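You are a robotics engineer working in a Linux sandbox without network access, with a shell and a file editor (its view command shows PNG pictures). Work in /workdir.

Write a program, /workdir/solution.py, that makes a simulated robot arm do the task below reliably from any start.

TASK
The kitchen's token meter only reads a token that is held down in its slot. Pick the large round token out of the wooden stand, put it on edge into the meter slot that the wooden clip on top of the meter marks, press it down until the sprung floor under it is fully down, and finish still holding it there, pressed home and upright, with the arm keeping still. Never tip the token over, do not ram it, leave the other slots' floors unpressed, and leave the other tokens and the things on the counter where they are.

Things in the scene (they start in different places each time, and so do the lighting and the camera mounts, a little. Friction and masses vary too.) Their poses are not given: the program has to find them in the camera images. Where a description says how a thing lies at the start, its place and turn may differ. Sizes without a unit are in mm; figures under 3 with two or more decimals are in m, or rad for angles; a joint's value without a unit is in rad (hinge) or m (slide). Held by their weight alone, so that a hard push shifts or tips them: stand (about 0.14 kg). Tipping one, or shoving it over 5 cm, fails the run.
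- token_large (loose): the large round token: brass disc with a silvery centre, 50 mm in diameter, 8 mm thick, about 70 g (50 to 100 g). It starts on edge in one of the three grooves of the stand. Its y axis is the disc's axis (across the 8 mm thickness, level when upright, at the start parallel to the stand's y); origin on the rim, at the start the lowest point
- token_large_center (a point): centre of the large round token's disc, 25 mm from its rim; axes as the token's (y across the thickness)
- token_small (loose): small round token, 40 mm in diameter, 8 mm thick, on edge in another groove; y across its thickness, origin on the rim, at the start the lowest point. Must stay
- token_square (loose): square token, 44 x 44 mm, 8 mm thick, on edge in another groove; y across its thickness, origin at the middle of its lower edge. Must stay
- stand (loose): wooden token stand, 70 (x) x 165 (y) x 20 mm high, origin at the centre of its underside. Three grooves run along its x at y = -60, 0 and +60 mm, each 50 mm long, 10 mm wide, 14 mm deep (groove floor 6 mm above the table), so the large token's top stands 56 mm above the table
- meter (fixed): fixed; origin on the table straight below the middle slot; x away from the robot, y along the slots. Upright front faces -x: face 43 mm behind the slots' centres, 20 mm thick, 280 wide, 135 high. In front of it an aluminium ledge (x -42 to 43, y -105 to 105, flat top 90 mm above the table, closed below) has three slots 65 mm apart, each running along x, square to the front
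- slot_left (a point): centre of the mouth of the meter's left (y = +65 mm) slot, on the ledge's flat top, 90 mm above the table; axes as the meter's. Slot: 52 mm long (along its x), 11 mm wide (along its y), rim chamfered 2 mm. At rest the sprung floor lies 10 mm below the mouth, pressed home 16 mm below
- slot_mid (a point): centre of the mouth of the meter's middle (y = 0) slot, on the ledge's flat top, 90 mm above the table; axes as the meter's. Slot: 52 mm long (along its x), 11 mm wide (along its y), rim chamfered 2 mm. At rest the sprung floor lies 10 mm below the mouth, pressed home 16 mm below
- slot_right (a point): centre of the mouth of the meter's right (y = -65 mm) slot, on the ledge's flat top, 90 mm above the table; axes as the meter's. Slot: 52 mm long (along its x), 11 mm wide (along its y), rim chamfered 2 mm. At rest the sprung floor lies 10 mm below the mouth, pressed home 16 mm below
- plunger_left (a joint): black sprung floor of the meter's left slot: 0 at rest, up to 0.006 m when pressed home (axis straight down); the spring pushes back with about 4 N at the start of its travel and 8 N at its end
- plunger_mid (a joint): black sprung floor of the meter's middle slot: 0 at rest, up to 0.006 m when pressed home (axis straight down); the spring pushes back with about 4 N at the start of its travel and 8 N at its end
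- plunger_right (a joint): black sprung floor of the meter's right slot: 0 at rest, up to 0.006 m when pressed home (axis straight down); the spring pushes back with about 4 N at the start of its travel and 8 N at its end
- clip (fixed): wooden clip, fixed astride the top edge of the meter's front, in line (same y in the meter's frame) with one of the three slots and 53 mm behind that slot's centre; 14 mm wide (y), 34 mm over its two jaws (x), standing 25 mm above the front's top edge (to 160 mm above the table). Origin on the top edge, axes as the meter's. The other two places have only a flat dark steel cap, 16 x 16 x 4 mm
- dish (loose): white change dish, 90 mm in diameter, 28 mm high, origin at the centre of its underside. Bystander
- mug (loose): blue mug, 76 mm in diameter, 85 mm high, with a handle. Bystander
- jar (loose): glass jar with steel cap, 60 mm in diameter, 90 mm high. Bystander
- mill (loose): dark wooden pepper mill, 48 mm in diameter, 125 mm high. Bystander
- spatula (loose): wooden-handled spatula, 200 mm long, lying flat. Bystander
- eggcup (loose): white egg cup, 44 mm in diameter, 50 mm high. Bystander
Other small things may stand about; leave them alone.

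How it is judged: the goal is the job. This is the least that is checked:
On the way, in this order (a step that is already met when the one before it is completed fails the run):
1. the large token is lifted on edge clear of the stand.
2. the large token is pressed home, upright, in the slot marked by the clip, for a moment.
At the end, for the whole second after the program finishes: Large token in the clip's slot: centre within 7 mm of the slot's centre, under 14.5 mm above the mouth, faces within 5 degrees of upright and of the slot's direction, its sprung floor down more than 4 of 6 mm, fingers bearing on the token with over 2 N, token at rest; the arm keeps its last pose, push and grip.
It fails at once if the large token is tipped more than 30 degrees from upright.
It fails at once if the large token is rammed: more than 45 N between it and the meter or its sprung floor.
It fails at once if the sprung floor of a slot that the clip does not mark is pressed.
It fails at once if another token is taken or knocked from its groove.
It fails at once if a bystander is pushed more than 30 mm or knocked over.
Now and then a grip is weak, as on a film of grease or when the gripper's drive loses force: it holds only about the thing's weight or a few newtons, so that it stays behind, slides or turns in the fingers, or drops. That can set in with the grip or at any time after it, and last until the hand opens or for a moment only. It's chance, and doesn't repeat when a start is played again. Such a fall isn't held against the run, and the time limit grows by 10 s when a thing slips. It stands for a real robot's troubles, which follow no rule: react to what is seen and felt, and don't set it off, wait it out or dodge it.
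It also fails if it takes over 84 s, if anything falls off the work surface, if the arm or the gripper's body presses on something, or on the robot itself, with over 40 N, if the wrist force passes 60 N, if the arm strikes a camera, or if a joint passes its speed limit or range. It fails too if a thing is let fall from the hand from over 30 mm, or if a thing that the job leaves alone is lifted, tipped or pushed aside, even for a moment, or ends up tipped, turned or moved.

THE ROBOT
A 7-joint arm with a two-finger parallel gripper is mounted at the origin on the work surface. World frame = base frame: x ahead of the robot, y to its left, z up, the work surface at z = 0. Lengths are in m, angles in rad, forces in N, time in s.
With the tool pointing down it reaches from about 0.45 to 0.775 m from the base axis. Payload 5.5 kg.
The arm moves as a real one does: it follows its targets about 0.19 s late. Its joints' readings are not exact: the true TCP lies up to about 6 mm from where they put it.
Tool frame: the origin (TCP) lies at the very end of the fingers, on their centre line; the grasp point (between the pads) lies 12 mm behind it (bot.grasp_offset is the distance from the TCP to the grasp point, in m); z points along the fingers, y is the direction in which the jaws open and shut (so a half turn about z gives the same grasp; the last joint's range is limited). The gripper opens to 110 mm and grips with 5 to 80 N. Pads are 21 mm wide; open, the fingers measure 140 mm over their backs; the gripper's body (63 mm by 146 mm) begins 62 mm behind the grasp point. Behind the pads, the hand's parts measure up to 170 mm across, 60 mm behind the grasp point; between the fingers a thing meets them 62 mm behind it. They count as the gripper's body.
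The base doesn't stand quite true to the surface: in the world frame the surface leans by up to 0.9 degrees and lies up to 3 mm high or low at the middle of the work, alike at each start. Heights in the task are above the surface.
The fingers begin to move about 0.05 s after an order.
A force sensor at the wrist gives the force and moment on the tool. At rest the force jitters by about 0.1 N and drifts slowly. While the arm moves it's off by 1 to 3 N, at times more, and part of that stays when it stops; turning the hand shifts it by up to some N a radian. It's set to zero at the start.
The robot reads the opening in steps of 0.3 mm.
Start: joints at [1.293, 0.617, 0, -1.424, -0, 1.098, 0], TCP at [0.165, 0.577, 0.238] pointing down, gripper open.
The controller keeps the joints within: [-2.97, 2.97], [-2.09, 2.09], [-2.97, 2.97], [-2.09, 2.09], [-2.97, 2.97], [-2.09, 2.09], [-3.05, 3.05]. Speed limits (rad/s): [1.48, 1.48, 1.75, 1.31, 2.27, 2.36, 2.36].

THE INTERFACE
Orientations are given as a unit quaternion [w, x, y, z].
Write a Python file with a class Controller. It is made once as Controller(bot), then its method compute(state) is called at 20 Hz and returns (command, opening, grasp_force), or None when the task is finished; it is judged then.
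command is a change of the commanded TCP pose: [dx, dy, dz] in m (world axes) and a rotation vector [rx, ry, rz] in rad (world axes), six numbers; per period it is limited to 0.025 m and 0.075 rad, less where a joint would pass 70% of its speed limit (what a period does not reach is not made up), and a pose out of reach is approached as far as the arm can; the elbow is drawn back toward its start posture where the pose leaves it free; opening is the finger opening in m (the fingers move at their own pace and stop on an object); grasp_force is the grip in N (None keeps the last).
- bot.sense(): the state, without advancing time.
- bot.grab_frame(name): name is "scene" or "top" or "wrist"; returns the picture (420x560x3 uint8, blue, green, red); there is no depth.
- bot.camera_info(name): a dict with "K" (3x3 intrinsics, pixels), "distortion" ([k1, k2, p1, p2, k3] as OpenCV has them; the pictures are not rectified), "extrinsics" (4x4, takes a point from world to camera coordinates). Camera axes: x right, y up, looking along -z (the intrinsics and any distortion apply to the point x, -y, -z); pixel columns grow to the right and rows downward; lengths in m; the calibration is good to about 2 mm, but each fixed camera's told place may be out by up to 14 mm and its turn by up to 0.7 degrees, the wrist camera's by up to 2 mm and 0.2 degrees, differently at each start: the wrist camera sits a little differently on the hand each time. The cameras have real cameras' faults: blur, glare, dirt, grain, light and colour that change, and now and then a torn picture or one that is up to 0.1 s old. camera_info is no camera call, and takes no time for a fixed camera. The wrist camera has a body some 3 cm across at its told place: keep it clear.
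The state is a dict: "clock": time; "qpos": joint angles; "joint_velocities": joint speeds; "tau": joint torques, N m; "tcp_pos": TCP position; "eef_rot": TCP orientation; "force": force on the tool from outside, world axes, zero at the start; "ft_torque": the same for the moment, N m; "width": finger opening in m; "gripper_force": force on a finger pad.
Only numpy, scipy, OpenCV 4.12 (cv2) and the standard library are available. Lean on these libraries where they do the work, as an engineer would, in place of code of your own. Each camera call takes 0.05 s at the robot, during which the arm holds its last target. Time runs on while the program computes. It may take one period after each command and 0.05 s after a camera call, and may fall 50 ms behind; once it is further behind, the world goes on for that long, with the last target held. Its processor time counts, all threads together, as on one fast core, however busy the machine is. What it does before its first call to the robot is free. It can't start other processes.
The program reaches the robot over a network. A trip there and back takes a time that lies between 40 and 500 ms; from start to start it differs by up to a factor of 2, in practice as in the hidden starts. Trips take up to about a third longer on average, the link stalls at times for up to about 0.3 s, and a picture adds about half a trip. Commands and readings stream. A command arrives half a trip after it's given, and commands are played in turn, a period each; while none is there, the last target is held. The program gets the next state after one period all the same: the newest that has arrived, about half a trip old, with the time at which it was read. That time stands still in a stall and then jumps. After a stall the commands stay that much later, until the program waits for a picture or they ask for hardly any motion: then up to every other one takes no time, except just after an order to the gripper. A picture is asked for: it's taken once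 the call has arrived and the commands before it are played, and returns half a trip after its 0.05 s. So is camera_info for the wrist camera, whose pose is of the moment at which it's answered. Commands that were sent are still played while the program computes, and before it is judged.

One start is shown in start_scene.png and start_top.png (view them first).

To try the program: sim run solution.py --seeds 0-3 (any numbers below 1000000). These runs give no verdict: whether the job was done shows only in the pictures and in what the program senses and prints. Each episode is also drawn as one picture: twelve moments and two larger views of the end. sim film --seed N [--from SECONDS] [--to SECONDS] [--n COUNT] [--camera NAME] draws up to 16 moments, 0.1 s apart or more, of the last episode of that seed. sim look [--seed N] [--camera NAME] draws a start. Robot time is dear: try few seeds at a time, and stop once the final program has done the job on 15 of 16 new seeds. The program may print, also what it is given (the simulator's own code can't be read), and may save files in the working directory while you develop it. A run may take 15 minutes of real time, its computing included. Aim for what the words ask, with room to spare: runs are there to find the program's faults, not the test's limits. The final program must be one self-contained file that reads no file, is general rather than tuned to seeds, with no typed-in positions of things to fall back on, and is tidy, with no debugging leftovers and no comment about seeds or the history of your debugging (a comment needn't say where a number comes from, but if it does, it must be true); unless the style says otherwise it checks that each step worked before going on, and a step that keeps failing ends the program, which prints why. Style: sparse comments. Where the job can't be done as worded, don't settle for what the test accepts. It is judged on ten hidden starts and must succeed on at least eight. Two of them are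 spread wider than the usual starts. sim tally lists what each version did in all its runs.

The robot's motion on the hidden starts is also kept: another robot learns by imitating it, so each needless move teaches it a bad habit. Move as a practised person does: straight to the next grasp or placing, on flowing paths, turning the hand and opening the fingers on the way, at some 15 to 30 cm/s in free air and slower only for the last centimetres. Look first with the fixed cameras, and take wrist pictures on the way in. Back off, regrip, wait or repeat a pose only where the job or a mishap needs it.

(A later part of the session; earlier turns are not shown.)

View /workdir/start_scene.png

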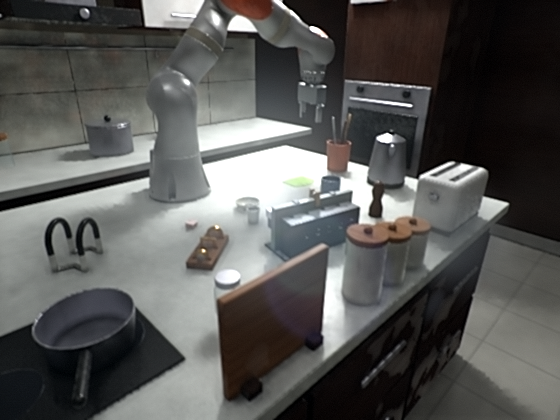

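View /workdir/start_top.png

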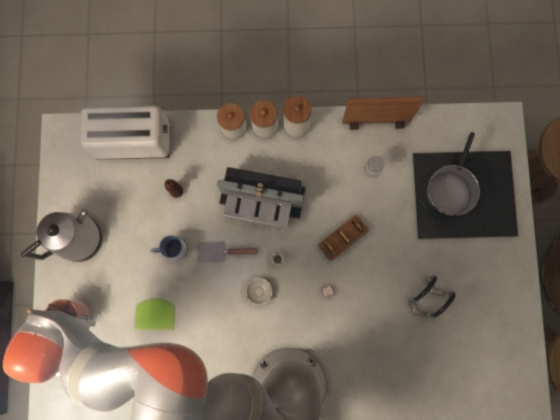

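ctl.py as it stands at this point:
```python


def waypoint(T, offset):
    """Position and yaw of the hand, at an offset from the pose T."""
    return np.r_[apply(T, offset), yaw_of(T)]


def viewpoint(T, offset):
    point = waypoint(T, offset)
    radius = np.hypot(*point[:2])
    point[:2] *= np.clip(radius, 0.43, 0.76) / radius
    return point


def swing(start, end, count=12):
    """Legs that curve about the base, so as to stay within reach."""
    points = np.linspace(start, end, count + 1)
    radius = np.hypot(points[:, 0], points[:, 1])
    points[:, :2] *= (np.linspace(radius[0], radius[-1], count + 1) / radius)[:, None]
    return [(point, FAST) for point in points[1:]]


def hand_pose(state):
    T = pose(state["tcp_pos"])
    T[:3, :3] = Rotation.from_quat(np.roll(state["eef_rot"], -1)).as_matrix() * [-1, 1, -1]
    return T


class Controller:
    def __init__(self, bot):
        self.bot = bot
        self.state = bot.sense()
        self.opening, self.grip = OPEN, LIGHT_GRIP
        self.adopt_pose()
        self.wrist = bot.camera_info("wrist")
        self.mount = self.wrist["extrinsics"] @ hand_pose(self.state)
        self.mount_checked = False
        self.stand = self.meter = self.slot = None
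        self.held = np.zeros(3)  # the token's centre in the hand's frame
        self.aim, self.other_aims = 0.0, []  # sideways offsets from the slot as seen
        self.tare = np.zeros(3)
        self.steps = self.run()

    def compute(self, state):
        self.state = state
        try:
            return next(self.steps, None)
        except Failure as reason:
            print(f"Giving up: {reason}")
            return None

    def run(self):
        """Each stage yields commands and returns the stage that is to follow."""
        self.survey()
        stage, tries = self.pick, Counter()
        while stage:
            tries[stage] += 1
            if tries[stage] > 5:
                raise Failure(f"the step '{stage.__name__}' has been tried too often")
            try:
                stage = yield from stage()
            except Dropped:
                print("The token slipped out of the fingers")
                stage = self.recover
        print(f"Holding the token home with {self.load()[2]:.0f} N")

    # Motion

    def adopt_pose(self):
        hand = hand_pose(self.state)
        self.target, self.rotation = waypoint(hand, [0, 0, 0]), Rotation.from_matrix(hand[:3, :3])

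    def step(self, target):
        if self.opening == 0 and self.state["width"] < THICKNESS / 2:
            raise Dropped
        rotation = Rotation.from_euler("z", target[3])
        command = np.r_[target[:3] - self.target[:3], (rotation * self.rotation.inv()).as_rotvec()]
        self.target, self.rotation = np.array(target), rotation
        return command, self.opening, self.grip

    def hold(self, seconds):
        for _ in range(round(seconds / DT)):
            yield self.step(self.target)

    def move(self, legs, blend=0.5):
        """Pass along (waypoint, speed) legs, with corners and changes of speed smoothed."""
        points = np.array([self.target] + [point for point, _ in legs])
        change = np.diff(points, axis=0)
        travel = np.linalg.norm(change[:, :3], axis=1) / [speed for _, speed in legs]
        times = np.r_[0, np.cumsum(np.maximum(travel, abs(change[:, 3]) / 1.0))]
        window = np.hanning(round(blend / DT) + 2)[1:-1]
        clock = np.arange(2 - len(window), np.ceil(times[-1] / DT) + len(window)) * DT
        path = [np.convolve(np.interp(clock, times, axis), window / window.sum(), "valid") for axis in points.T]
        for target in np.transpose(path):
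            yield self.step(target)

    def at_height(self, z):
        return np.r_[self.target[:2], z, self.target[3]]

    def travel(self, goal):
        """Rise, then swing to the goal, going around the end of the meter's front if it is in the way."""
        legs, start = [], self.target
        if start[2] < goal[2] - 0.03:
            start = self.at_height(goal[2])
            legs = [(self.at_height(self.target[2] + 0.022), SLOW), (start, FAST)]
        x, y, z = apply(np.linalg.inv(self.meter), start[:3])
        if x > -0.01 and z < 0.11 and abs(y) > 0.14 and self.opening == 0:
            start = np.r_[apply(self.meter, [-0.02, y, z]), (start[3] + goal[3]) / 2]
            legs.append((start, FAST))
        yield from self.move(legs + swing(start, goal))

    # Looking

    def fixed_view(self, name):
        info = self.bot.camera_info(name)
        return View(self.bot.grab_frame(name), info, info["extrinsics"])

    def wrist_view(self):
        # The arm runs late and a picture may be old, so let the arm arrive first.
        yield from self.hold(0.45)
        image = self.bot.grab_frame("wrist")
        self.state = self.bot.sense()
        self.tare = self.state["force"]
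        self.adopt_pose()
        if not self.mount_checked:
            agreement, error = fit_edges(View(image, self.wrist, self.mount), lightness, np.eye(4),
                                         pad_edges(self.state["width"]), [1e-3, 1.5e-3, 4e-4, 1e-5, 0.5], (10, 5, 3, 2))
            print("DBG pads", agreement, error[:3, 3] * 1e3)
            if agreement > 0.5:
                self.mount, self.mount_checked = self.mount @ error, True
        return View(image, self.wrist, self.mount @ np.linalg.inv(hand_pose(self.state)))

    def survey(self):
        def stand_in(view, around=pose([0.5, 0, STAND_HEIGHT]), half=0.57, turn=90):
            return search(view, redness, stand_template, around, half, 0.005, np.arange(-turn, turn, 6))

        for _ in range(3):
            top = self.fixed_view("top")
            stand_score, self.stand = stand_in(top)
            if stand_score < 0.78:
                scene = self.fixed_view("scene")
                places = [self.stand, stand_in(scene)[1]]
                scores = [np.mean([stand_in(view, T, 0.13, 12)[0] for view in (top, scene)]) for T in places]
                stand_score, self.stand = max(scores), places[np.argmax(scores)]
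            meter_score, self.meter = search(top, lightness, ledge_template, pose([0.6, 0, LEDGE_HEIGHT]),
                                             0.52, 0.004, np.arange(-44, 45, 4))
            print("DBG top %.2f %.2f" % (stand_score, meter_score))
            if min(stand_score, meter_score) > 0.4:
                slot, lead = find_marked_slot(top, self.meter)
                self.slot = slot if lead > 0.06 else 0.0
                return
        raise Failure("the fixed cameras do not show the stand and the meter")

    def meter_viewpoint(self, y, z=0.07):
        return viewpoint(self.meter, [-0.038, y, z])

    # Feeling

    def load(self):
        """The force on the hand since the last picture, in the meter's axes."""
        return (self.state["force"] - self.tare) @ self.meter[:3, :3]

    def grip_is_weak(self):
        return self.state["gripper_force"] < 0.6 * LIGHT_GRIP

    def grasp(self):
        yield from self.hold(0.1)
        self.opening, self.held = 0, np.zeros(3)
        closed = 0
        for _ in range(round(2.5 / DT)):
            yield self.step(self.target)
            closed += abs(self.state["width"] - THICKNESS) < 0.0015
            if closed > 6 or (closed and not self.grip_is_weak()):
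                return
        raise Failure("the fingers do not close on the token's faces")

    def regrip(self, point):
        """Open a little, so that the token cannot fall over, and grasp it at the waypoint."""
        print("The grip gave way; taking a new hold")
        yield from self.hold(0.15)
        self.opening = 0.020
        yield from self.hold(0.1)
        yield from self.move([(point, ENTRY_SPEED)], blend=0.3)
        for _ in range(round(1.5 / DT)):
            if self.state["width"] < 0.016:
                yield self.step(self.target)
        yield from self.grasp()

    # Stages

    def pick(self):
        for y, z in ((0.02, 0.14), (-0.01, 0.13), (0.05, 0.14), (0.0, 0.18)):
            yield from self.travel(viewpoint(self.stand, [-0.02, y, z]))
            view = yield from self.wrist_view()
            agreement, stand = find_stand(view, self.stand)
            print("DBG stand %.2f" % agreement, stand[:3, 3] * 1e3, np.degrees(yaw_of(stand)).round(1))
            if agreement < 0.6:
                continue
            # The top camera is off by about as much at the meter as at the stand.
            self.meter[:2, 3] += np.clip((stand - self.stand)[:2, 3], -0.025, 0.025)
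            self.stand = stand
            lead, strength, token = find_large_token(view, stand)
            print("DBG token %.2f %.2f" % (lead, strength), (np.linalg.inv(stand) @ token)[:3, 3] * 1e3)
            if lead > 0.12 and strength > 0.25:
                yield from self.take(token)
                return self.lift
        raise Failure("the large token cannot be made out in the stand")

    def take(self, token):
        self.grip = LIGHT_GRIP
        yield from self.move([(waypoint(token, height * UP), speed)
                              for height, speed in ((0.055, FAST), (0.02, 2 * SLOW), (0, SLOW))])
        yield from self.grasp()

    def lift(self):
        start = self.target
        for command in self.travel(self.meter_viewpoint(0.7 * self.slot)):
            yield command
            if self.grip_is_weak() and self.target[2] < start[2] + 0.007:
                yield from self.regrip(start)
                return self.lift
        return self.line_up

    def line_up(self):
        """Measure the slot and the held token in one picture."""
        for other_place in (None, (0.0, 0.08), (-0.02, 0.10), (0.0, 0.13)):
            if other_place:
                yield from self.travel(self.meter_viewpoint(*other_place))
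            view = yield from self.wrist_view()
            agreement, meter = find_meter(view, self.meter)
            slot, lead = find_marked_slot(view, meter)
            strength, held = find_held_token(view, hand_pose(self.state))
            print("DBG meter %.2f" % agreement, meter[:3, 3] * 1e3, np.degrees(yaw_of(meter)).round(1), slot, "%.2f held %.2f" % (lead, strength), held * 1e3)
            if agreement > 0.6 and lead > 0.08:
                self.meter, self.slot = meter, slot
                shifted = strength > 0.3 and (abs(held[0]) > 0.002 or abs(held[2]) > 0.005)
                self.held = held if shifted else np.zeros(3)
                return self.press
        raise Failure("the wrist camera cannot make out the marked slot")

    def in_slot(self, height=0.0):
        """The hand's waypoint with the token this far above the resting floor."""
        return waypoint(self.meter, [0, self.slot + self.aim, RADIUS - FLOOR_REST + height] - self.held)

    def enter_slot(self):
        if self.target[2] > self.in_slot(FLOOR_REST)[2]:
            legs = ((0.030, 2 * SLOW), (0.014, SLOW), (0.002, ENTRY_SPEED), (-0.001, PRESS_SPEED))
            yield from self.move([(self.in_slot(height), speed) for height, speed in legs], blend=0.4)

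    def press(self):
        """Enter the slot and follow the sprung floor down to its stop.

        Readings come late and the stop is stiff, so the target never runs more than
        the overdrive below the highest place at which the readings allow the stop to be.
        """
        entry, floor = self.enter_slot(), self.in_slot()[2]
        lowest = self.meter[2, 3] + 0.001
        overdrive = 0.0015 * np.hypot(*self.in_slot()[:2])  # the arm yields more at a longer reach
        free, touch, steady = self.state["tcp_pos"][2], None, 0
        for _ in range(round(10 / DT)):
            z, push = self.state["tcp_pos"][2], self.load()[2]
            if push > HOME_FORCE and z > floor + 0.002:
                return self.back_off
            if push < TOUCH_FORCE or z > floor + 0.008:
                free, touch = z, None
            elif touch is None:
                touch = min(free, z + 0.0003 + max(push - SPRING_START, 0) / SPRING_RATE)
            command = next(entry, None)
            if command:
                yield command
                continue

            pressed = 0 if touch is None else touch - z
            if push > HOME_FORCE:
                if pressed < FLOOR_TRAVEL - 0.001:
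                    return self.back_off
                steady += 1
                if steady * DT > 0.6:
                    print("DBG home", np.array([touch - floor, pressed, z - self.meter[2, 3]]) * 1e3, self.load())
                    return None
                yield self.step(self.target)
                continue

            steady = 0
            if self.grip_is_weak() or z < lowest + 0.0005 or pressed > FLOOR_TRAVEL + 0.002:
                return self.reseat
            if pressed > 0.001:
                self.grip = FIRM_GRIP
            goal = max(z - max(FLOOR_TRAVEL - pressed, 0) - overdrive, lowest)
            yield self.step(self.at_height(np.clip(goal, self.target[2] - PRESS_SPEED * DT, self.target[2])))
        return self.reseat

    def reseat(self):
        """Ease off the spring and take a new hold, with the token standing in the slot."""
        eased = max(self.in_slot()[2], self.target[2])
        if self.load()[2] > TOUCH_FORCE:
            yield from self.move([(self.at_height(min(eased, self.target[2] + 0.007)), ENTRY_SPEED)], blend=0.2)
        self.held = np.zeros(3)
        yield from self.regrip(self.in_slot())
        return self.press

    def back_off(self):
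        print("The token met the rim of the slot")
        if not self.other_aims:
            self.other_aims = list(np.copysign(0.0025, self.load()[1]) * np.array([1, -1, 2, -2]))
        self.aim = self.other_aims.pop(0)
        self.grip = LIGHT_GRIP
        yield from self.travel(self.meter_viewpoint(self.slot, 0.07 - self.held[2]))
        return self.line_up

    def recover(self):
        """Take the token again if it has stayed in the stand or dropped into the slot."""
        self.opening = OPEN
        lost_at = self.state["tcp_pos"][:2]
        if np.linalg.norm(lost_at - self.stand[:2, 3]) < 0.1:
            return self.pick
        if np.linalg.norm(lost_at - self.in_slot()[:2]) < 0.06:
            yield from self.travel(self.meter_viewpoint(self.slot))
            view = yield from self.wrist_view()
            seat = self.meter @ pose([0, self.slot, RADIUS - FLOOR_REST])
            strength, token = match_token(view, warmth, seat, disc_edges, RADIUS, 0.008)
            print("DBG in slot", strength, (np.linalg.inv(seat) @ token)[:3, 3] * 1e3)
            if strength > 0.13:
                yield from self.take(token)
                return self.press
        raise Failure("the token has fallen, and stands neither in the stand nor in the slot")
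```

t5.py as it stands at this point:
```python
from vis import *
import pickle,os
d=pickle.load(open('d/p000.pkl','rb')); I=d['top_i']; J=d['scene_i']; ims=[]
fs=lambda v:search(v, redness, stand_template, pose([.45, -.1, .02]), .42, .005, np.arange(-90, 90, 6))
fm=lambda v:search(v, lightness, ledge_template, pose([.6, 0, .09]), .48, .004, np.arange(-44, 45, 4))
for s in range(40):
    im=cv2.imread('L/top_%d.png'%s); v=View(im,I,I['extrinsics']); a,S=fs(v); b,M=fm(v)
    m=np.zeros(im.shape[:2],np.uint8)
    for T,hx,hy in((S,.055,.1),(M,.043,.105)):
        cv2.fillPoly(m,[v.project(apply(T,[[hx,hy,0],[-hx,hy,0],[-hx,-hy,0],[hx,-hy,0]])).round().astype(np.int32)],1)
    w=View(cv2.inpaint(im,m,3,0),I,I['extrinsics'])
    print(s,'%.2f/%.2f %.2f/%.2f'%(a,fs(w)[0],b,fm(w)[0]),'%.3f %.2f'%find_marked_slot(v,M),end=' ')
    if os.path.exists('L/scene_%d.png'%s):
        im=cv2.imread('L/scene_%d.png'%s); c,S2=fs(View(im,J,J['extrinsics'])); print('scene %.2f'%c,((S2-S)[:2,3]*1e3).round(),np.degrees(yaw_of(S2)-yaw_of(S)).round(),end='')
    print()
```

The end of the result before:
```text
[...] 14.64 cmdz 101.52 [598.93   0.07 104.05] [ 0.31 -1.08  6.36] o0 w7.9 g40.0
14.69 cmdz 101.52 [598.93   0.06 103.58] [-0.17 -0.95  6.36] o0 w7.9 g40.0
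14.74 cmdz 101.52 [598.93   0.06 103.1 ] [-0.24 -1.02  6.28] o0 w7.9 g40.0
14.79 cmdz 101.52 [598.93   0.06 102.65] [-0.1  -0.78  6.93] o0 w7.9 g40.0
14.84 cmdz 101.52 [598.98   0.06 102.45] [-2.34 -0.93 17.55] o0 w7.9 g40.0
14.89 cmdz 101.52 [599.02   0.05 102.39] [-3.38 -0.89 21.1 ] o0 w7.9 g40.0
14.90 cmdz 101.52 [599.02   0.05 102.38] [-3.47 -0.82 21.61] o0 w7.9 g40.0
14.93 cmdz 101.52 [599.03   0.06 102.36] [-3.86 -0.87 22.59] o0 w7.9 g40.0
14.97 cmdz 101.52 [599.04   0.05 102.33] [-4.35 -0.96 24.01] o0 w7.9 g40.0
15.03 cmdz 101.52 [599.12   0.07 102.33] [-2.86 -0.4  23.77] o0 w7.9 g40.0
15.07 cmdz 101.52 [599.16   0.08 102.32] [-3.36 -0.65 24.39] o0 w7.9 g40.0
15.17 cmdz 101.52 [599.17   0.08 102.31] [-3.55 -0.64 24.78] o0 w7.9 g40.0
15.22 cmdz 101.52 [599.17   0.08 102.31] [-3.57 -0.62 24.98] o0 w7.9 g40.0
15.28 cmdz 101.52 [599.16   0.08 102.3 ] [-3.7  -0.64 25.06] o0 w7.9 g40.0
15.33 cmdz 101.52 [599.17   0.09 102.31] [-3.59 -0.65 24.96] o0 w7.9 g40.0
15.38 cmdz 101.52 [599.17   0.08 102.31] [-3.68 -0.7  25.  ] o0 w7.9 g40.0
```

```bash
cd /workdir; python3 - <<'E'
s=open('ctl.py').read()
s=s.replace("z + 0.0003 + max(push","z + 0.001 + max(push").replace("0.0015 * np.hypot","0.0016 * np.hypot")
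s=s.replace("- overdrive, lowest)","- overdrive * (touch is not None), lowest)")
s=s.replace("(0.002, ENTRY_SPEED), (-0.001, PRESS_SPEED)","(0.004, ENTRY_SPEED), (0.001, PRESS_SPEED)")
s=s.replace('''        for _ in range(3):
            top =''','''        for _ in range(3):
            top =''').replace('''            if stand_score < 0.78:
''','''            if stand_score < 0.78:
                # In doubt, take the place that both fixed cameras support best.
''')
open('ctl.py','w').write(s)
E
cat vis.py ctl.py dbg.py > test.py; cat vis.py ctl.py | grep -v '"DBG' > solution.py; python3 -m pyflakes solution.py 2>/dev/null; python3 -c "import solution"; wc -l solution.py; sed -n '1,36p;275,$p' solution.py
```

```text
623 solution.py
"""Take the large token from the stand and hold it pressed home in the slot that the clip marks."""
from collections import Counter
from itertools import permutations

import cv2
import numpy as np
from scipy.ndimage import gaussian_filter1d
from scipy.optimize import least_squares
from scipy.spatial.transform import Rotation

cv2.setNumThreads(1)

DT = 0.05
UP = np.array([0.0, 0.0, 1.0])

# The stand's frame lies on its top face, the meter's at the mouth of the middle slot.
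# The hand's frame lies at the TCP, with z up and x towards the wrist camera.
RADIUS, THICKNESS = 0.025, 0.008
STAND_HEIGHT, STAND_HALF = 0.020, (0.035, 0.0825)
GROOVES, GROOVE_DEPTH = (-0.060, 0.0, 0.060), 0.014
LEDGE_HEIGHT = 0.090
SLOTS = (-0.065, 0.0, 0.065)
FLOOR_REST, FLOOR_TRAVEL = 0.010, 0.006
SPRING_START, SPRING_RATE = 4.0, 4.0 / FLOOR_TRAVEL

FAST, SLOW, ENTRY_SPEED, PRESS_SPEED = 0.28, 0.08, 0.035, 0.010
OPEN = 0.036
# Under the light grip a blocked token slides in the fingers before the force gets high.
LIGHT_GRIP, FIRM_GRIP = 14.0, 40.0
TOUCH_FORCE, HOME_FORCE = 2.5, 11.0


class Failure(Exception):
    """The job cannot go on."""


    strength = np.tanh(feature(inside) - feature(outside)).mean(1)
    return strength.max(), T @ pose(shifts[strength.argmax()])


def find_large_token(view, stand):
    """Try every order of the tokens; gives the large one's lead over other grooves, strength and pose."""
    kinds = ((disc_edges, RADIUS, 0.003), (disc_edges, 0.020, 0.006), (square_edges, 0.022, 0.003))
    matches = {}
    for kind, (edges_of, size, play) in enumerate(kinds):
        for y in GROOVES:
            seat = stand @ pose([0, y, size - GROOVE_DEPTH])
            matches[kind, y] = match_token(view, brassiness, seat, edges_of, size, play)
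    totals = [(sum(matches[key][0] for key in enumerate(order)), order[0]) for order in permutations(GROOVES)]
    best, groove = max(totals)
    rival = max(total for total, other in totals if other != groove)
    return best - rival, *matches[0, groove]


def find_held_token(view, hand):
    """The strength of the match, and the token's centre in the hand's frame."""
    x, z = grid(0.005, 0.023, 0.0005)
    shifts = np.stack([x, 0 * x, z], -1)[z < 0.0125]
    _, ends = disc_edges(RADIUS, apply(np.linalg.inv(hand), view.eye))
    inside, outside = colours_across(view, hand, ends, shifts)
    step = np.log((outside + 12) / (inside + 12))
    strength = np.tanh(np.linalg.norm(step, axis=-1) / 1.2).mean(1)
    # Seen from the wrist, shifts along x and z look much alike; a token slides along z.
    best = np.argmax(strength - abs(shifts) @ [40, 0, 3])
    return strength[best], shifts[best]


def waypoint(T, offset):
    """Position and yaw of the hand, at an offset from the pose T."""
    return np.r_[apply(T, offset), yaw_of(T)]


def viewpoint(T, offset):
    point = waypoint(T, offset)
    radius = np.hypot(*point[:2])
    point[:2] *= np.clip(radius, 0.43, 0.76) / radius
    return point


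def swing(start, end, count=12):
    """Legs that curve about the base, so as to stay within reach."""
    points = np.linspace(start, end, count + 1)
    radius = np.hypot(points[:, 0], points[:, 1])
    points[:, :2] *= (np.linspace(radius[0], radius[-1], count + 1) / radius)[:, None]
    return [(point, FAST) for point in points[1:]]


def hand_pose(state):
    T = pose(state["tcp_pos"])
    T[:3, :3] = Rotation.from_quat(np.roll(state["eef_rot"], -1)).as_matrix() * [-1, 1, -1]
    return T


class Controller:
    def __init__(self, bot):
        self.bot = bot
        self.state = bot.sense()
        self.opening, self.grip = OPEN, LIGHT_GRIP
        self.adopt_pose()
        self.wrist = bot.camera_info("wrist")
        self.mount = self.wrist["extrinsics"] @ hand_pose(self.state)
        self.mount_checked = False
        self.stand = self.meter = self.slot = None
        self.held = np.zeros(3)  # the token's centre in the hand's frame
        self.aim, self.other_aims = 0.0, []  # sideways offsets from the slot as seen
        self.tare = np.zeros(3)
        self.steps = self.run()

    def compute(self, state):
        self.state = state
        try:
            return next(self.steps, None)
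        except Failure as reason:
            print(f"Giving up: {reason}")
            return None

    def run(self):
        """Each stage yields commands and returns the stage that is to follow."""
        self.survey()
        stage, tries = self.pick, Counter()
        while stage:
            tries[stage] += 1
            if tries[stage] > 5:
                raise Failure(f"the step '{stage.__name__}' has been tried too often")
            try:
                stage = yield from stage()
            except Dropped:
                print("The token slipped out of the fingers")
                stage = self.recover
        print(f"Holding the token home with {self.load()[2]:.0f} N")

    # Motion

    def adopt_pose(self):
        hand = hand_pose(self.state)
        self.target, self.rotation = waypoint(hand, [0, 0, 0]), Rotation.from_matrix(hand[:3, :3])

    def step(self, target):
        if self.opening == 0 and self.state["width"] < THICKNESS / 2:
            raise Dropped
        rotation = Rotation.from_euler("z", target[3])
        command = np.r_[target[:3] - self.target[:3], (rotation * self.rotation.inv()).as_rotvec()]
        self.target, self.rotation = np.array(target), rotation
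        return command, self.opening, self.grip

    def hold(self, seconds):
        for _ in range(round(seconds / DT)):
            yield self.step(self.target)

    def move(self, legs, blend=0.5):
        """Pass along (waypoint, speed) legs, with corners and changes of speed smoothed."""
        points = np.array([self.target] + [point for point, _ in legs])
        change = np.diff(points, axis=0)
        travel = np.linalg.norm(change[:, :3], axis=1) / [speed for _, speed in legs]
        times = np.r_[0, np.cumsum(np.maximum(travel, abs(change[:, 3]) / 1.0))]
        window = np.hanning(round(blend / DT) + 2)[1:-1]
        clock = np.arange(2 - len(window), np.ceil(times[-1] / DT) + len(window)) * DT
        path = [np.convolve(np.interp(clock, times, axis), window / window.sum(), "valid") for axis in points.T]
        for target in np.transpose(path):
            yield self.step(target)

    def at_height(self, z):
        return np.r_[self.target[:2], z, self.target[3]]

    def travel(self, goal):
        """Rise, then swing to the goal, going around the end of the meter's front if it is in the way."""
        legs, start = [], self.target
        if start[2] < goal[2] - 0.03:
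            start = self.at_height(goal[2])
            legs = [(self.at_height(self.target[2] + 0.022), SLOW), (start, FAST)]
        x, y, z = apply(np.linalg.inv(self.meter), start[:3])
        if x > -0.01 and z < 0.11 and abs(y) > 0.14 and self.opening == 0:
            start = np.r_[apply(self.meter, [-0.02, y, z]), (start[3] + goal[3]) / 2]
            legs.append((start, FAST))
        yield from self.move(legs + swing(start, goal))

    # Looking

    def fixed_view(self, name):
        info = self.bot.camera_info(name)
        return View(self.bot.grab_frame(name), info, info["extrinsics"])

    def wrist_view(self):
        # The arm runs late and a picture may be old, so let the arm arrive first.
        yield from self.hold(0.45)
        image = self.bot.grab_frame("wrist")
        self.state = self.bot.sense()
        self.tare = self.state["force"]
        self.adopt_pose()
        if not self.mount_checked:
            agreement, error = fit_edges(View(image, self.wrist, self.mount), lightness, np.eye(4),
                                         pad_edges(self.state["width"]), [1e-3, 1.5e-3, 4e-4, 1e-5, 0.5], (10, 5, 3, 2))
            if agreement > 0.5:
                self.mount, self.mount_checked = self.mount @ error, True
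        return View(image, self.wrist, self.mount @ np.linalg.inv(hand_pose(self.state)))

    def survey(self):
        def stand_in(view, around=pose([0.5, 0, STAND_HEIGHT]), half=0.57, turn=90):
            return search(view, redness, stand_template, around, half, 0.005, np.arange(-turn, turn, 6))

        for _ in range(3):
            top = self.fixed_view("top")
            stand_score, self.stand = stand_in(top)
            if stand_score < 0.78:
                # In doubt, take the place that both fixed cameras support best.
                scene = self.fixed_view("scene")
                places = [self.stand, stand_in(scene)[1]]
                scores = [np.mean([stand_in(view, T, 0.13, 12)[0] for view in (top, scene)]) for T in places]
                stand_score, self.stand = max(scores), places[np.argmax(scores)]
            meter_score, self.meter = search(top, lightness, ledge_template, pose([0.6, 0, LEDGE_HEIGHT]),
                                             0.52, 0.004, np.arange(-44, 45, 4))
            if min(stand_score, meter_score) > 0.4:
                slot, lead = find_marked_slot(top, self.meter)
                self.slot = slot if lead > 0.06 else 0.0
                return
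        raise Failure("the fixed cameras do not show the stand and the meter")

    def meter_viewpoint(self, y, z=0.07):
        return viewpoint(self.meter, [-0.038, y, z])

    # Feeling

    def load(self):
        """The force on the hand since the last picture, in the meter's axes."""
        return (self.state["force"] - self.tare) @ self.meter[:3, :3]

    def grip_is_weak(self):
        return self.state["gripper_force"] < 0.6 * LIGHT_GRIP

    def grasp(self):
        yield from self.hold(0.1)
        self.opening, self.held = 0, np.zeros(3)
        closed = 0
        for _ in range(round(2.5 / DT)):
            yield self.step(self.target)
            closed += abs(self.state["width"] - THICKNESS) < 0.0015
            if closed > 6 or (closed and not self.grip_is_weak()):
                return
        raise Failure("the fingers do not close on the token's faces")

    def regrip(self, point):
        """Open a little, so that the token cannot fall over, and grasp it at the waypoint."""
        print("The grip gave way; taking a new hold")
        yield from self.hold(0.15)
        self.opening = 0.020
        yield from self.hold(0.1)
        yield from self.move([(point, ENTRY_SPEED)], blend=0.3)
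        for _ in range(round(1.5 / DT)):
            if self.state["width"] < 0.016:
                yield self.step(self.target)
        yield from self.grasp()

    # Stages

    def pick(self):
        for y, z in ((0.02, 0.14), (-0.01, 0.13), (0.05, 0.14), (0.0, 0.18)):
            yield from self.travel(viewpoint(self.stand, [-0.02, y, z]))
            view = yield from self.wrist_view()
            agreement, stand = find_stand(view, self.stand)
            if agreement < 0.6:
                continue
            # The top camera is off by about as much at the meter as at the stand.
            self.meter[:2, 3] += np.clip((stand - self.stand)[:2, 3], -0.025, 0.025)
            self.stand = stand
            lead, strength, token = find_large_token(view, stand)
            if lead > 0.12 and strength > 0.25:
                yield from self.take(token)
                return self.lift
        raise Failure("the large token cannot be made out in the stand")

    def take(self, token):
        self.grip = LIGHT_GRIP
        yield from self.move([(waypoint(token, height * UP), speed)
                              for height, speed in ((0.055, FAST), (0.02, 2 * SLOW), (0, SLOW))])
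        yield from self.grasp()

    def lift(self):
        start = self.target
        for command in self.travel(self.meter_viewpoint(0.7 * self.slot)):
            yield command
            if self.grip_is_weak() and self.target[2] < start[2] + 0.007:
                yield from self.regrip(start)
                return self.lift
        return self.line_up

    def line_up(self):
        """Measure the slot and the held token in one picture."""
        for other_place in (None, (0.0, 0.08), (-0.02, 0.10), (0.0, 0.13)):
            if other_place:
                yield from self.travel(self.meter_viewpoint(*other_place))
            view = yield from self.wrist_view()
            agreement, meter = find_meter(view, self.meter)
            slot, lead = find_marked_slot(view, meter)
            strength, held = find_held_token(view, hand_pose(self.state))
            if agreement > 0.6 and lead > 0.08:
                self.meter, self.slot = meter, slot
                shifted = strength > 0.3 and (abs(held[0]) > 0.002 or abs(held[2]) > 0.005)
                self.held = held if shifted else np.zeros(3)
                return self.press
        raise Failure("the wrist camera cannot make out the marked slot")

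    def in_slot(self, height=0.0):
        """The hand's waypoint with the token this far above the resting floor."""
        return waypoint(self.meter, [0, self.slot + self.aim, RADIUS - FLOOR_REST + height] - self.held)

    def enter_slot(self):
        if self.target[2] > self.in_slot(FLOOR_REST)[2]:
            legs = ((0.030, 2 * SLOW), (0.014, SLOW), (0.004, ENTRY_SPEED), (0.001, PRESS_SPEED))
            yield from self.move([(self.in_slot(height), speed) for height, speed in legs], blend=0.4)

    def press(self):
        """Enter the slot and follow the sprung floor down to its stop.

        Readings come late and the stop is stiff, so the target never runs more than
        the overdrive below the highest place at which the readings allow the stop to be.
        """
        entry, floor = self.enter_slot(), self.in_slot()[2]
        lowest = self.meter[2, 3] + 0.001
        overdrive = 0.0016 * np.hypot(*self.in_slot()[:2])  # the arm yields more at a longer reach
        free, touch, steady = self.state["tcp_pos"][2], None, 0
        for _ in range(round(10 / DT)):
            z, push = self.state["tcp_pos"][2], self.load()[2]
            if push > HOME_FORCE and z > floor + 0.002:
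                return self.back_off
            if push < TOUCH_FORCE or z > floor + 0.008:
                free, touch = z, None
            elif touch is None:
                touch = min(free, z + 0.001 + max(push - SPRING_START, 0) / SPRING_RATE)
            command = next(entry, None)
            if command:
                yield command
                continue

            pressed = 0 if touch is None else touch - z
            if push > HOME_FORCE:
                if pressed < FLOOR_TRAVEL - 0.001:
                    return self.back_off
                steady += 1
                if steady * DT > 0.6:
                    return None
                yield self.step(self.target)
                continue

            steady = 0
            if self.grip_is_weak() or z < lowest + 0.0005 or pressed > FLOOR_TRAVEL + 0.002:
                return self.reseat
            if pressed > 0.001:
                self.grip = FIRM_GRIP
            goal = max(z - max(FLOOR_TRAVEL - pressed, 0) - overdrive * (touch is not None), lowest)
            yield self.step(self.at_height(np.clip(goal, self.target[2] - PRESS_SPEED * DT, self.target[2])))
        return self.reseat

    def reseat(self):
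        """Ease off the spring and take a new hold, with the token standing in the slot."""
        eased = max(self.in_slot()[2], self.target[2])
        if self.load()[2] > TOUCH_FORCE:
            yield from self.move([(self.at_height(min(eased, self.target[2] + 0.007)), ENTRY_SPEED)], blend=0.2)
        self.held = np.zeros(3)
        yield from self.regrip(self.in_slot())
        return self.press

    def back_off(self):
        print("The token met the rim of the slot")
        if not self.other_aims:
            self.other_aims = list(np.copysign(0.0025, self.load()[1]) * np.array([1, -1, 2, -2]))
        self.aim = self.other_aims.pop(0)
        self.grip = LIGHT_GRIP
        yield from self.travel(self.meter_viewpoint(self.slot, 0.07 - self.held[2]))
        return self.line_up

    def recover(self):
        """Take the token again if it has stayed in the stand or dropped into the slot."""
        self.opening = OPEN
        lost_at = self.state["tcp_pos"][:2]
        if np.linalg.norm(lost_at - self.stand[:2, 3]) < 0.1:
            return self.pick
        if np.linalg.norm(lost_at - self.in_slot()[:2]) < 0.06:
            yield from self.travel(self.meter_viewpoint(self.slot))
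            view = yield from self.wrist_view()
            seat = self.meter @ pose([0, self.slot, RADIUS - FLOOR_REST])
            strength, token = match_token(view, warmth, seat, disc_edges, RADIUS, 0.008)
            if strength > 0.13:
                yield from self.take(token)
                return self.press
        raise Failure("the token has fallen, and stands neither in the stand nor in the slot")
```

```bash
cd /workdir; python3 - <<'E'
s=open('ctl.py').read()
s=s.replace('''    """Legs that curve about the base, so as to stay within reach."""
    points = np.linspace(start, end, count + 1)
''','''    """Legs that curve about the base, to stay within reach, and change height late, to clear the clip."""
    points = np.linspace(start, end, count + 1)
    points[:, 2] = start[2] + (end[2] - start[2]) * np.linspace(0, 1, count + 1) ** 3
''')
s=s.replace('''            if self.grip_is_weak() or z < lowest + 0.0005 or pressed > FLOOR_TRAVEL + 0.002:
                return self.reseat
''','''            stop = z - max(FLOOR_TRAVEL - pressed, 0)
            if self.grip_is_weak() or stop < ledge + 0.002 or pressed > FLOOR_TRAVEL + 0.002:
                return self.reseat
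''').replace('''            goal = max(z - max(FLOOR_TRAVEL - pressed, 0) - overdrive * (touch is not None), lowest)
''','''            goal = max(stop, ledge + 0.005) if touch is None else stop - overdrive
''').replace('''        entry, floor = self.enter_slot(), self.in_slot()[2]
        lowest = self.meter[2, 3] + 0.001
''','''        entry, floor, ledge = self.enter_slot(), self.in_slot()[2], self.meter[2, 3]
''').replace("abs(change[:, 3]) / 1.0","abs(change[:, 3]) / TURN_SPEED")
s=s.replace('''            agreement, error = fit_edges(View(image, self.wrist, self.mount), lightness, np.eye(4),
                                         pad_edges(self.state["width"]), [1e-3, 1.5e-3, 4e-4, 1e-5, 0.5], (10, 5, 3, 2))
''','''            pads, slack = pad_edges(self.state["width"]), [0.001, 0.0015, 0.0004, 1e-5, 0.5]
            agreement, error = fit_edges(View(image, self.wrist, self.mount), lightness, np.eye(4),
                                         pads, slack, (10, 5, 3, 2))
''')
open('ctl.py','w').write(s)
E
cat vis.py ctl.py dbg.py > test.py; cat vis.py ctl.py | grep -v '"DBG' > solution.py
cat > t10.py <<'E'
exec(open('t5.py').read().split('for s in')[0])
o=[]
for s in range(40):
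    v=View(cv2.imread('L/top_%d.png'%s),I,I['extrinsics']); S=fs(v)[1]; M=fm(v)[1]
    x,y=grid(.032,.145,.002); p=apply(np.linalg.inv(M)@S,np.stack([x,y,0*x],-1))
    o.append((round(1e3*np.hypot(np.maximum(abs(p[...,0]-.053)-.01,0),np.maximum(abs(p[...,1])-.14,0)).min()),s))
print(sorted(o)[:8])
E
python3 t10.py; sim run solution.py --seeds 200-207
```

```text
[(39, 16), (59, 17), (67, 35), (78, 25), (80, 22), (81, 9), (88, 2), (89, 37)]
seed 200: stopped at 0.87 s: the program stopped with an error, or used up its computing time (0.87 s)
  peaks (forces smoothed over 0.04 s; joint_speed as a share of its limit): {'wrist_N': 0.03, 'joint_speed': 0.0}
  printed:
    Traceback (most recent call last):
      File "/workdir/solution.py", line 351, in compute
        return next(self.steps, None)
      File "/workdir/solution.py", line 365, in run
        stage = yield from stage()
                ^^^^^^^^^^^^^^^^^^
      File "/workdir/solution.py", line 497, in pick
        yield from self.travel(viewpoint(self.stand, [-0.02, y, z]))
      File "/workdir/solution.py", line 414, in travel
        yield from self.move(legs + swing(start, goal))
      File "/workdir/solution.py", line 394, in move
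        times = np.r_[0, np.cumsum(np.maximum(travel, abs(change[:, 3]) / TURN_SPEED))]
                                                                          ^^^^^^^^^^
    NameError: name 'TURN_SPEED' is not defined. Did you mean: 'ENTRY_SPEED'?
seed 201: stopped at 1.01 s: the program stopped with an error, or used up its computing time (1.01 s)
  peaks (forces smoothed over 0.04 s; joint_speed as a share of its limit): {'wrist_N': 0.03, 'joint_speed': 0.0}
  printed:
    Traceback (most recent call last):
      File "/workdir/solution.py", line 351, in compute
        return next(self.steps, None)
      File "/workdir/solution.py", line 365, in run
        stage = yield from stage()
                ^^^^^^^^^^^^^^^^^^
      File "/workdir/solution.py", line 497, in pick
        yield from self.travel(viewpoint(self.stand, [-0.02, y, z]))
      File "/workdir/solution.py", line 414, in travel
        yield from self.move(legs + swing(start, goal))
      File "/workdir/solution.py", line 394, in move
        times = np.r_[0, np.cumsum(np.maximum(travel, abs(change[:, 3]) / TURN_SPEED))]
                                                                          ^^^^^^^^^^
    NameError: name 'TURN_SPEED' is not defined. Did you mean: 'ENTRY_SPEED'?
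seed 202: stopped at 0.99 s: the program stopped with an error, or used up its computing time (0.99 s)
  peaks (forces smoothed over 0.04 s; joint_speed as a share of its limit): {'wrist_N': 0.03, 'joint_speed': 0.0}
  printed:
    Traceback (most recent call last):
      File "/workdir/solution.py", line 351, in compute
        return next(self.steps, None)
      File "/workdir/solution.py", line 365, in run
        stage = yield from stage()
                ^^^^^^^^^^^^^^^^^^
      File "/workdir/solution.py", line 497, in pick
        yield from self.travel(viewpoint(self.stand, [-0.02, y, z]))
      File "/workdir/solution.py", line 414, in travel
        yield from self.move(legs + swing(start, goal))
      File "/workdir/solution.py", line 394, in move
        times = np.r_[0, np.cumsum(np.maximum(travel, abs(change[:, 3]) / TURN_SPEED))]
                                                                          ^^^^^^^^^^
    NameError: name 'TURN_SPEED' is not defined. Did you mean: 'ENTRY_SPEED'?
seed 203: stopped at 0.77 s: the program stopped with an error, or used up its computing time (0.77 s)
  peaks (forces smoothed over 0.04 s; joint_speed as a share of its limit): {'wrist_N': 0.03, 'joint_speed': 0.0}
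  printed:
    Traceback (most recent call last):
      File "/workdir/solution.py", line 351, in compute
        return next(self.steps, None)
      File "/workdir/solution.py", line 365, in run
        stage = yield from stage()
                ^^^^^^^^^^^^^^^^^^
      File "/workdir/solution.py", line 497, in pick
        yield from self.travel(viewpoint(self.stand, [-0.02, y, z]))
      File "/workdir/solution.py", line 414, in travel
        yield from self.move(legs + swing(start, goal))
      File "/workdir/solution.py", line 394, in move
        times = np.r_[0, np.cumsum(np.maximum(travel, abs(change[:, 3]) / TURN_SPEED))]
                                                                          ^^^^^^^^^^
    NameError: name 'TURN_SPEED' is not defined. Did you mean: 'ENTRY_SPEED'?
seed 204: stopped at 1.38 s: the program stopped with an error, or used up its computing time (1.38 s)
  peaks (forces smoothed over 0.04 s; joint_speed as a share of its limit): {'wrist_N': 0.03, 'joint_speed': 0.0}
  printed:
    Traceback (most recent call last):
      File "/workdir/solution.py", line 351, in compute
        return next(self.steps, None)
      File "/workdir/solution.py", line 365, in run
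        stage = yield from stage()
                ^^^^^^^^^^^^^^^^^^
      File "/workdir/solution.py", line 497, in pick
        yield from self.travel(viewpoint(self.stand, [-0.02, y, z]))
      File "/workdir/solution.py", line 414, in travel
        yield from self.move(legs + swing(start, goal))
      File "/workdir/solution.py", line 394, in move
        times = np.r_[0, np.cumsum(np.maximum(travel, abs(change[:, 3]) / TURN_SPEED))]
                                                                          ^^^^^^^^^^
    NameError: name 'TURN_SPEED' is not defined. Did you mean: 'ENTRY_SPEED'?
seed 205: stopped at 0.84 s: the program stopped with an error, or used up its computing time (0.84 s)
  peaks (forces smoothed over 0.04 s; joint_speed as a share of its limit): {'wrist_N': 0.03, 'joint_speed': 0.0}
  printed:
    Traceback (most recent call last):
      File "/workdir/solution.py", line 351, in compute
        return next(self.steps, None)
      File "/workdir/solution.py", line 365, in run
        stage = yield from stage()
                ^^^^^^^^^^^^^^^^^^
      File "/workdir/solution.py", line 497, in pick
        yield from self.travel(viewpoint(self.stand, [-0.02, y, z]))
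      File "/workdir/solution.py", line 414, in travel
        yield from self.move(legs + swing(start, goal))
      File "/workdir/solution.py", line 394, in move
        times = np.r_[0, np.cumsum(np.maximum(travel, abs(change[:, 3]) / TURN_SPEED))]
                                                                          ^^^^^^^^^^
    NameError: name 'TURN_SPEED' is not defined. Did you mean: 'ENTRY_SPEED'?
seed 206: stopped at 0.82 s: the program stopped with an error, or used up its computing time (0.82 s)
  peaks (forces smoothed over 0.04 s; joint_speed as a share of its limit): {'wrist_N': 0.03, 'joint_speed': 0.0}
  printed:
    Traceback (most recent call last):
      File "/workdir/solution.py", line 351, in compute
        return next(self.steps, None)
      File "/workdir/solution.py", line 365, in run
        stage = yield from stage()
                ^^^^^^^^^^^^^^^^^^
      File "/workdir/solution.py", line 497, in pick
        yield from self.travel(viewpoint(self.stand, [-0.02, y, z]))
      File "/workdir/solution.py", line 414, in travel
        yield from self.move(legs + swing(start, goal))
      File "/workdir/solution.py", line 394, in move
        times = np.r_[0, np.cumsum(np.maximum(travel, abs(change[:, 3]) / TURN_SPEED))]
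                                                                          ^^^^^^^^^^
    NameError: name 'TURN_SPEED' is not defined. Did you mean: 'ENTRY_SPEED'?
seed 207: stopped at 1.05 s: the program stopped with an error, or used up its computing time (1.05 s)
  peaks (forces smoothed over 0.04 s; joint_speed as a share of its limit): {'wrist_N': 0.03, 'joint_speed': 0.0}
  printed:
    Traceback (most recent call last):
      File "/workdir/solution.py", line 351, in compute
        return next(self.steps, None)
      File "/workdir/solution.py", line 365, in run
        stage = yield from stage()
                ^^^^^^^^^^^^^^^^^^
      File "/workdir/solution.py", line 497, in pick
        yield from self.travel(viewpoint(self.stand, [-0.02, y, z]))
      File "/workdir/solution.py", line 414, in travel
        yield from self.move(legs + swing(start, goal))
      File "/workdir/solution.py", line 394, in move
        times = np.r_[0, np.cumsum(np.maximum(travel, abs(change[:, 3]) / TURN_SPEED))]
                                                                          ^^^^^^^^^^
    NameError: name 'TURN_SPEED' is not defined. Did you mean: 'ENTRY_SPEED'?
8 run
```

```bash
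cd /workdir; sed -i 's/^OPEN = 0.036/TURN_SPEED = 1.0\nOPEN = 0.036/' vis.py; cat vis.py ctl.py dbg.py > test.py; cat vis.py ctl.py | grep -v '"DBG' > solution.py
python3 - <<'E'
import dis,builtins,solution
def w(c):
    for i in dis.get_instructions(c):
        if i.opname=='LOAD_GLOBAL' and not hasattr(solution,i.argval) and not hasattr(builtins,i.argval): print('UNDEFINED',i.argval)
    for k in c.co_consts:
        if hasattr(k,'co_code'): w(k)
w(compile(open('solution.py').read(),'s','exec'))
E
sim run solution.py --seeds 200-201
```

```text
seed 200: ran (21.26 s, 0.07 s of it while the program computed)
  peaks (forces smoothed over 0.04 s; joint_speed as a share of its limit): {'wrist_N': 21.86, 'joint_speed': 0.33}
  printed:
    The grip gave way; taking a new hold
    Holding the token home with 22 N
seed 201: ran (17.56 s, 0.06 s of it while the program computed)
  peaks (forces smoothed over 0.04 s; joint_speed as a share of its limit): {'wrist_N': 21.35, 'joint_speed': 0.34}
  printed:
    Holding the token home with 20 N
seed 200 drawn, picture: /workdir/pics/film_43_200.png
seed 201 drawn, picture: /workdir/pics/film_43_201.png
2 run
```

```bash
cd /workdir; sim run solution.py --seeds 202-208
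```

View /workdir/pics/film_43_200.png

```text
seed 202: ran (16.58 s, 0.06 s of it while the program computed)
  peaks (forces smoothed over 0.04 s; joint_speed as a share of its limit): {'wrist_N': 22.45, 'joint_speed': 0.31}
  printed:
    Holding the token home with 21 N
seed 203: ran (16.77 s, 0.07 s of it while the program computed)
  peaks (forces smoothed over 0.04 s; joint_speed as a share of its limit): {'wrist_N': 21.83, 'joint_speed': 0.57}
  printed:
    Holding the token home with 20 N
seed 204: ran (23.59 s, 0.06 s of it while the program computed)
  peaks (forces smoothed over 0.04 s; joint_speed as a share of its limit): {'wrist_N': 23.04, 'joint_speed': 0.33}
  printed:
    Holding the token home with 20 N
seed 205: ran (16.47 s, 0.06 s of it while the program computed)
  peaks (forces smoothed over 0.04 s; joint_speed as a share of its limit): {'wrist_N': 17.38, 'joint_speed': 0.3}
  printed:
    Holding the token home with 18 N
seed 206: ran (18.82 s, 0.06 s of it while the program computed)
  peaks (forces smoothed over 0.04 s; joint_speed as a share of its limit): {'wrist_N': 18.97, 'joint_speed': 0.36}
  printed:
    The grip gave way; taking a new hold
    Holding the token home with 19 N
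seed 207: ran (18.12 s, 0.06 s of it while the program computed)
  peaks (forces smoothed over 0.04 s; joint_speed as a share of its limit): {'wrist_N': 20.49, 'joint_speed': 0.33}
  printed:
    Holding the token home with 20 N
seed 208: ran (16.82 s, 0.07 s of it while the program computed)
  peaks (forces smoothed over 0.04 s; joint_speed as a share of its limit): {'wrist_N': 23.78, 'joint_speed': 0.32}
  printed:
    Holding the token home with 23 N
seed 202 drawn, picture: /workdir/pics/film_50_202.png
seed 203 drawn, picture: /workdir/pics/film_50_203.png
seed 204 drawn, picture: /workdir/pics/film_50_204.png
seed 205 drawn, picture: /workdir/pics/film_50_205.png
seed 206 drawn, picture: /workdir/pics/film_50_206.png
seed 207 drawn, picture: /workdir/pics/film_50_207.png
seed 208 drawn, picture: /workdir/pics/film_50_208.png
7 run
```

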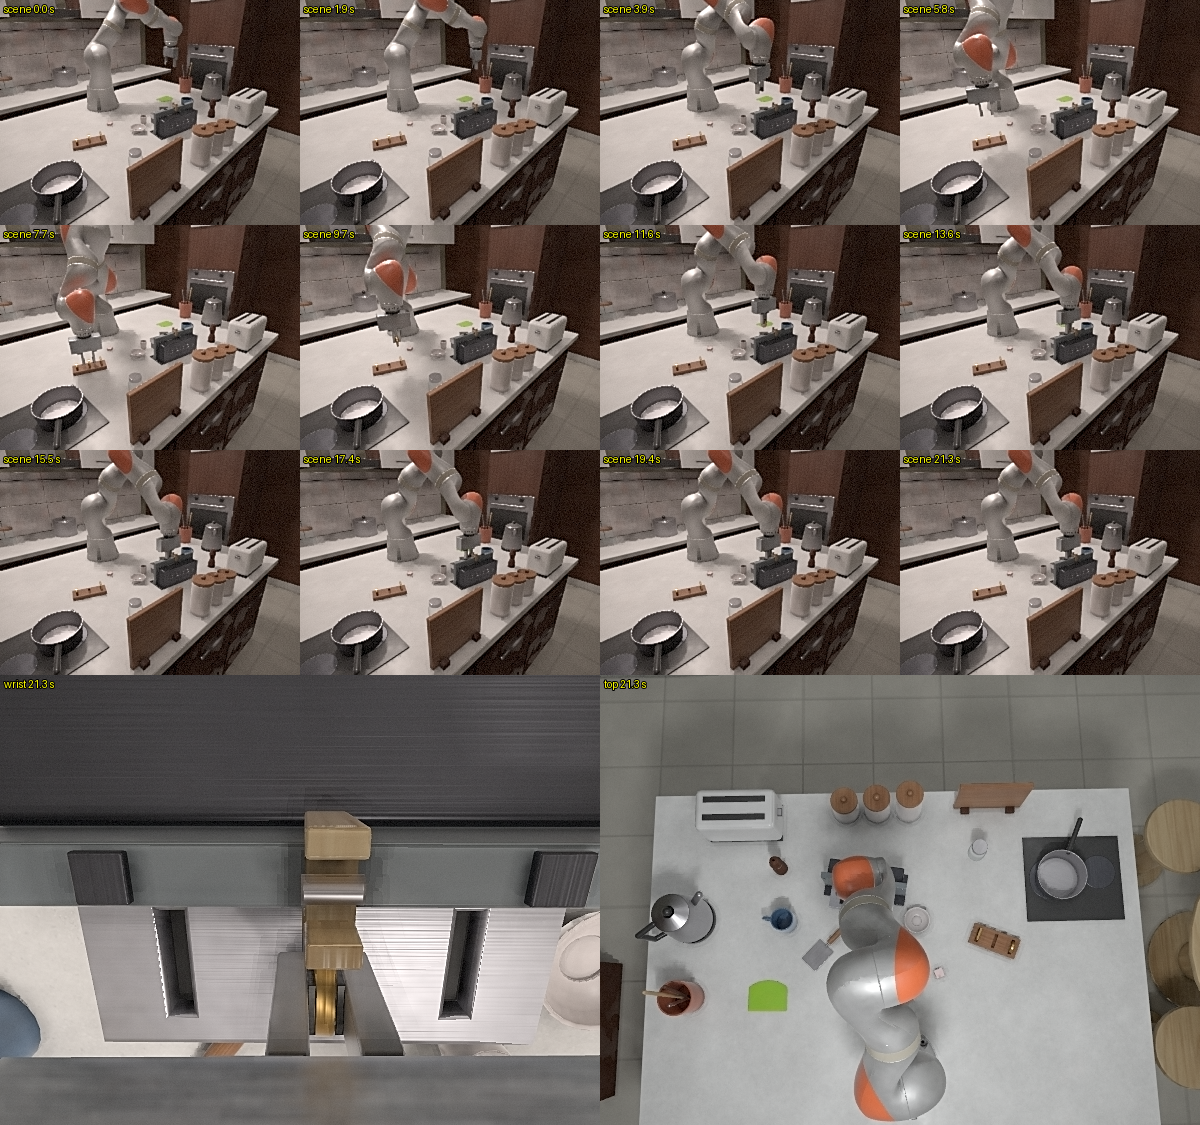

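View /workdir/pics/film_50_204.png

```bash
cd /workdir; sim run test.py --seeds 204;  sim run test.py --seeds 200
```

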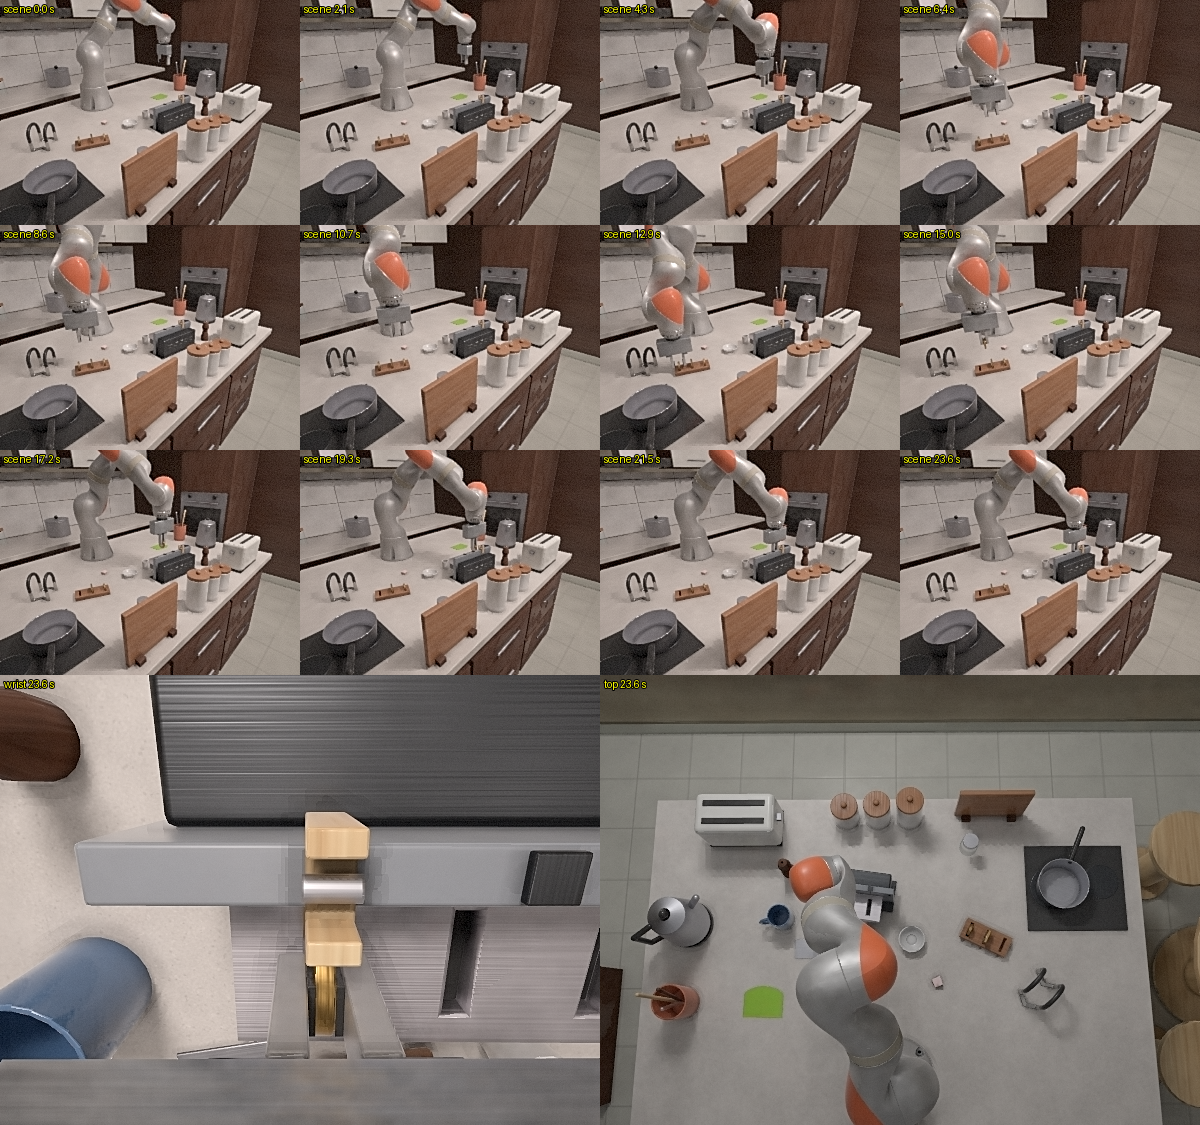

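```text
seed 204: ran (24.77 s, 0.12 s of it while the program computed)
  peaks (forces smoothed over 0.04 s; joint_speed as a share of its limit): {'wrist_N': 23.67, 'joint_speed': 0.33}
  printed:
    DBG top 0.90 0.72
    log d/r421050.pkl
    DBG pads 1.0 [ 0.37  1.44 -0.57]
    DBG stand 1.00 [ 444.42 -309.9    27.02] -26.2
    DBG token 0.05 0.36 [  0.5 -58.   11. ]
    DBG stand 1.00 [ 444.59 -311.72   32.53] -26.2
    DBG token 0.08 0.41 [ 0.   1.5 11. ]
    DBG stand 1.00 [ 444.37 -309.13   26.48] -26.3
    DBG token 0.22 0.40 [  0.5 -59.   11. ]
    DBG meter 1.00 [549.05 145.79  89.74] -8.2 0.065 0.23 held 0.77 [ 0.  0. -2.]
    DBG home [ 3.06  6.99 11.08] [-4.66 -2.44 23.15]
    Holding the token home with 23 N
seed 204 drawn, picture: /workdir/pics/film_51_204.png
1 run
seed 200: ran (16.93 s, 0.12 s of it while the program computed)
  peaks (forces smoothed over 0.04 s; joint_speed as a share of its limit): {'wrist_N': 24.58, 'joint_speed': 0.33}
  printed:
    DBG top 0.93 0.93
    log d/r403052.pkl
    DBG pads 0.9625 [ 0.94  1.41 -0.6 ]
    DBG stand 1.00 [ 401.85 -333.18   25.55] -22.6
    DBG token 0.46 0.61 [ 0.   0.5 11. ]
    DBG meter 0.96 [549.19 109.6   91.45] -9.5 0.0 0.24 held 0.63 [ 1.   0.  -1.5]
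    DBG home [1.21 6.51 9.7 ] [-5.11 -1.7  23.99]
    Holding the token home with 24 N
seed 200 drawn, picture: /workdir/pics/film_52_200.png
1 run
```

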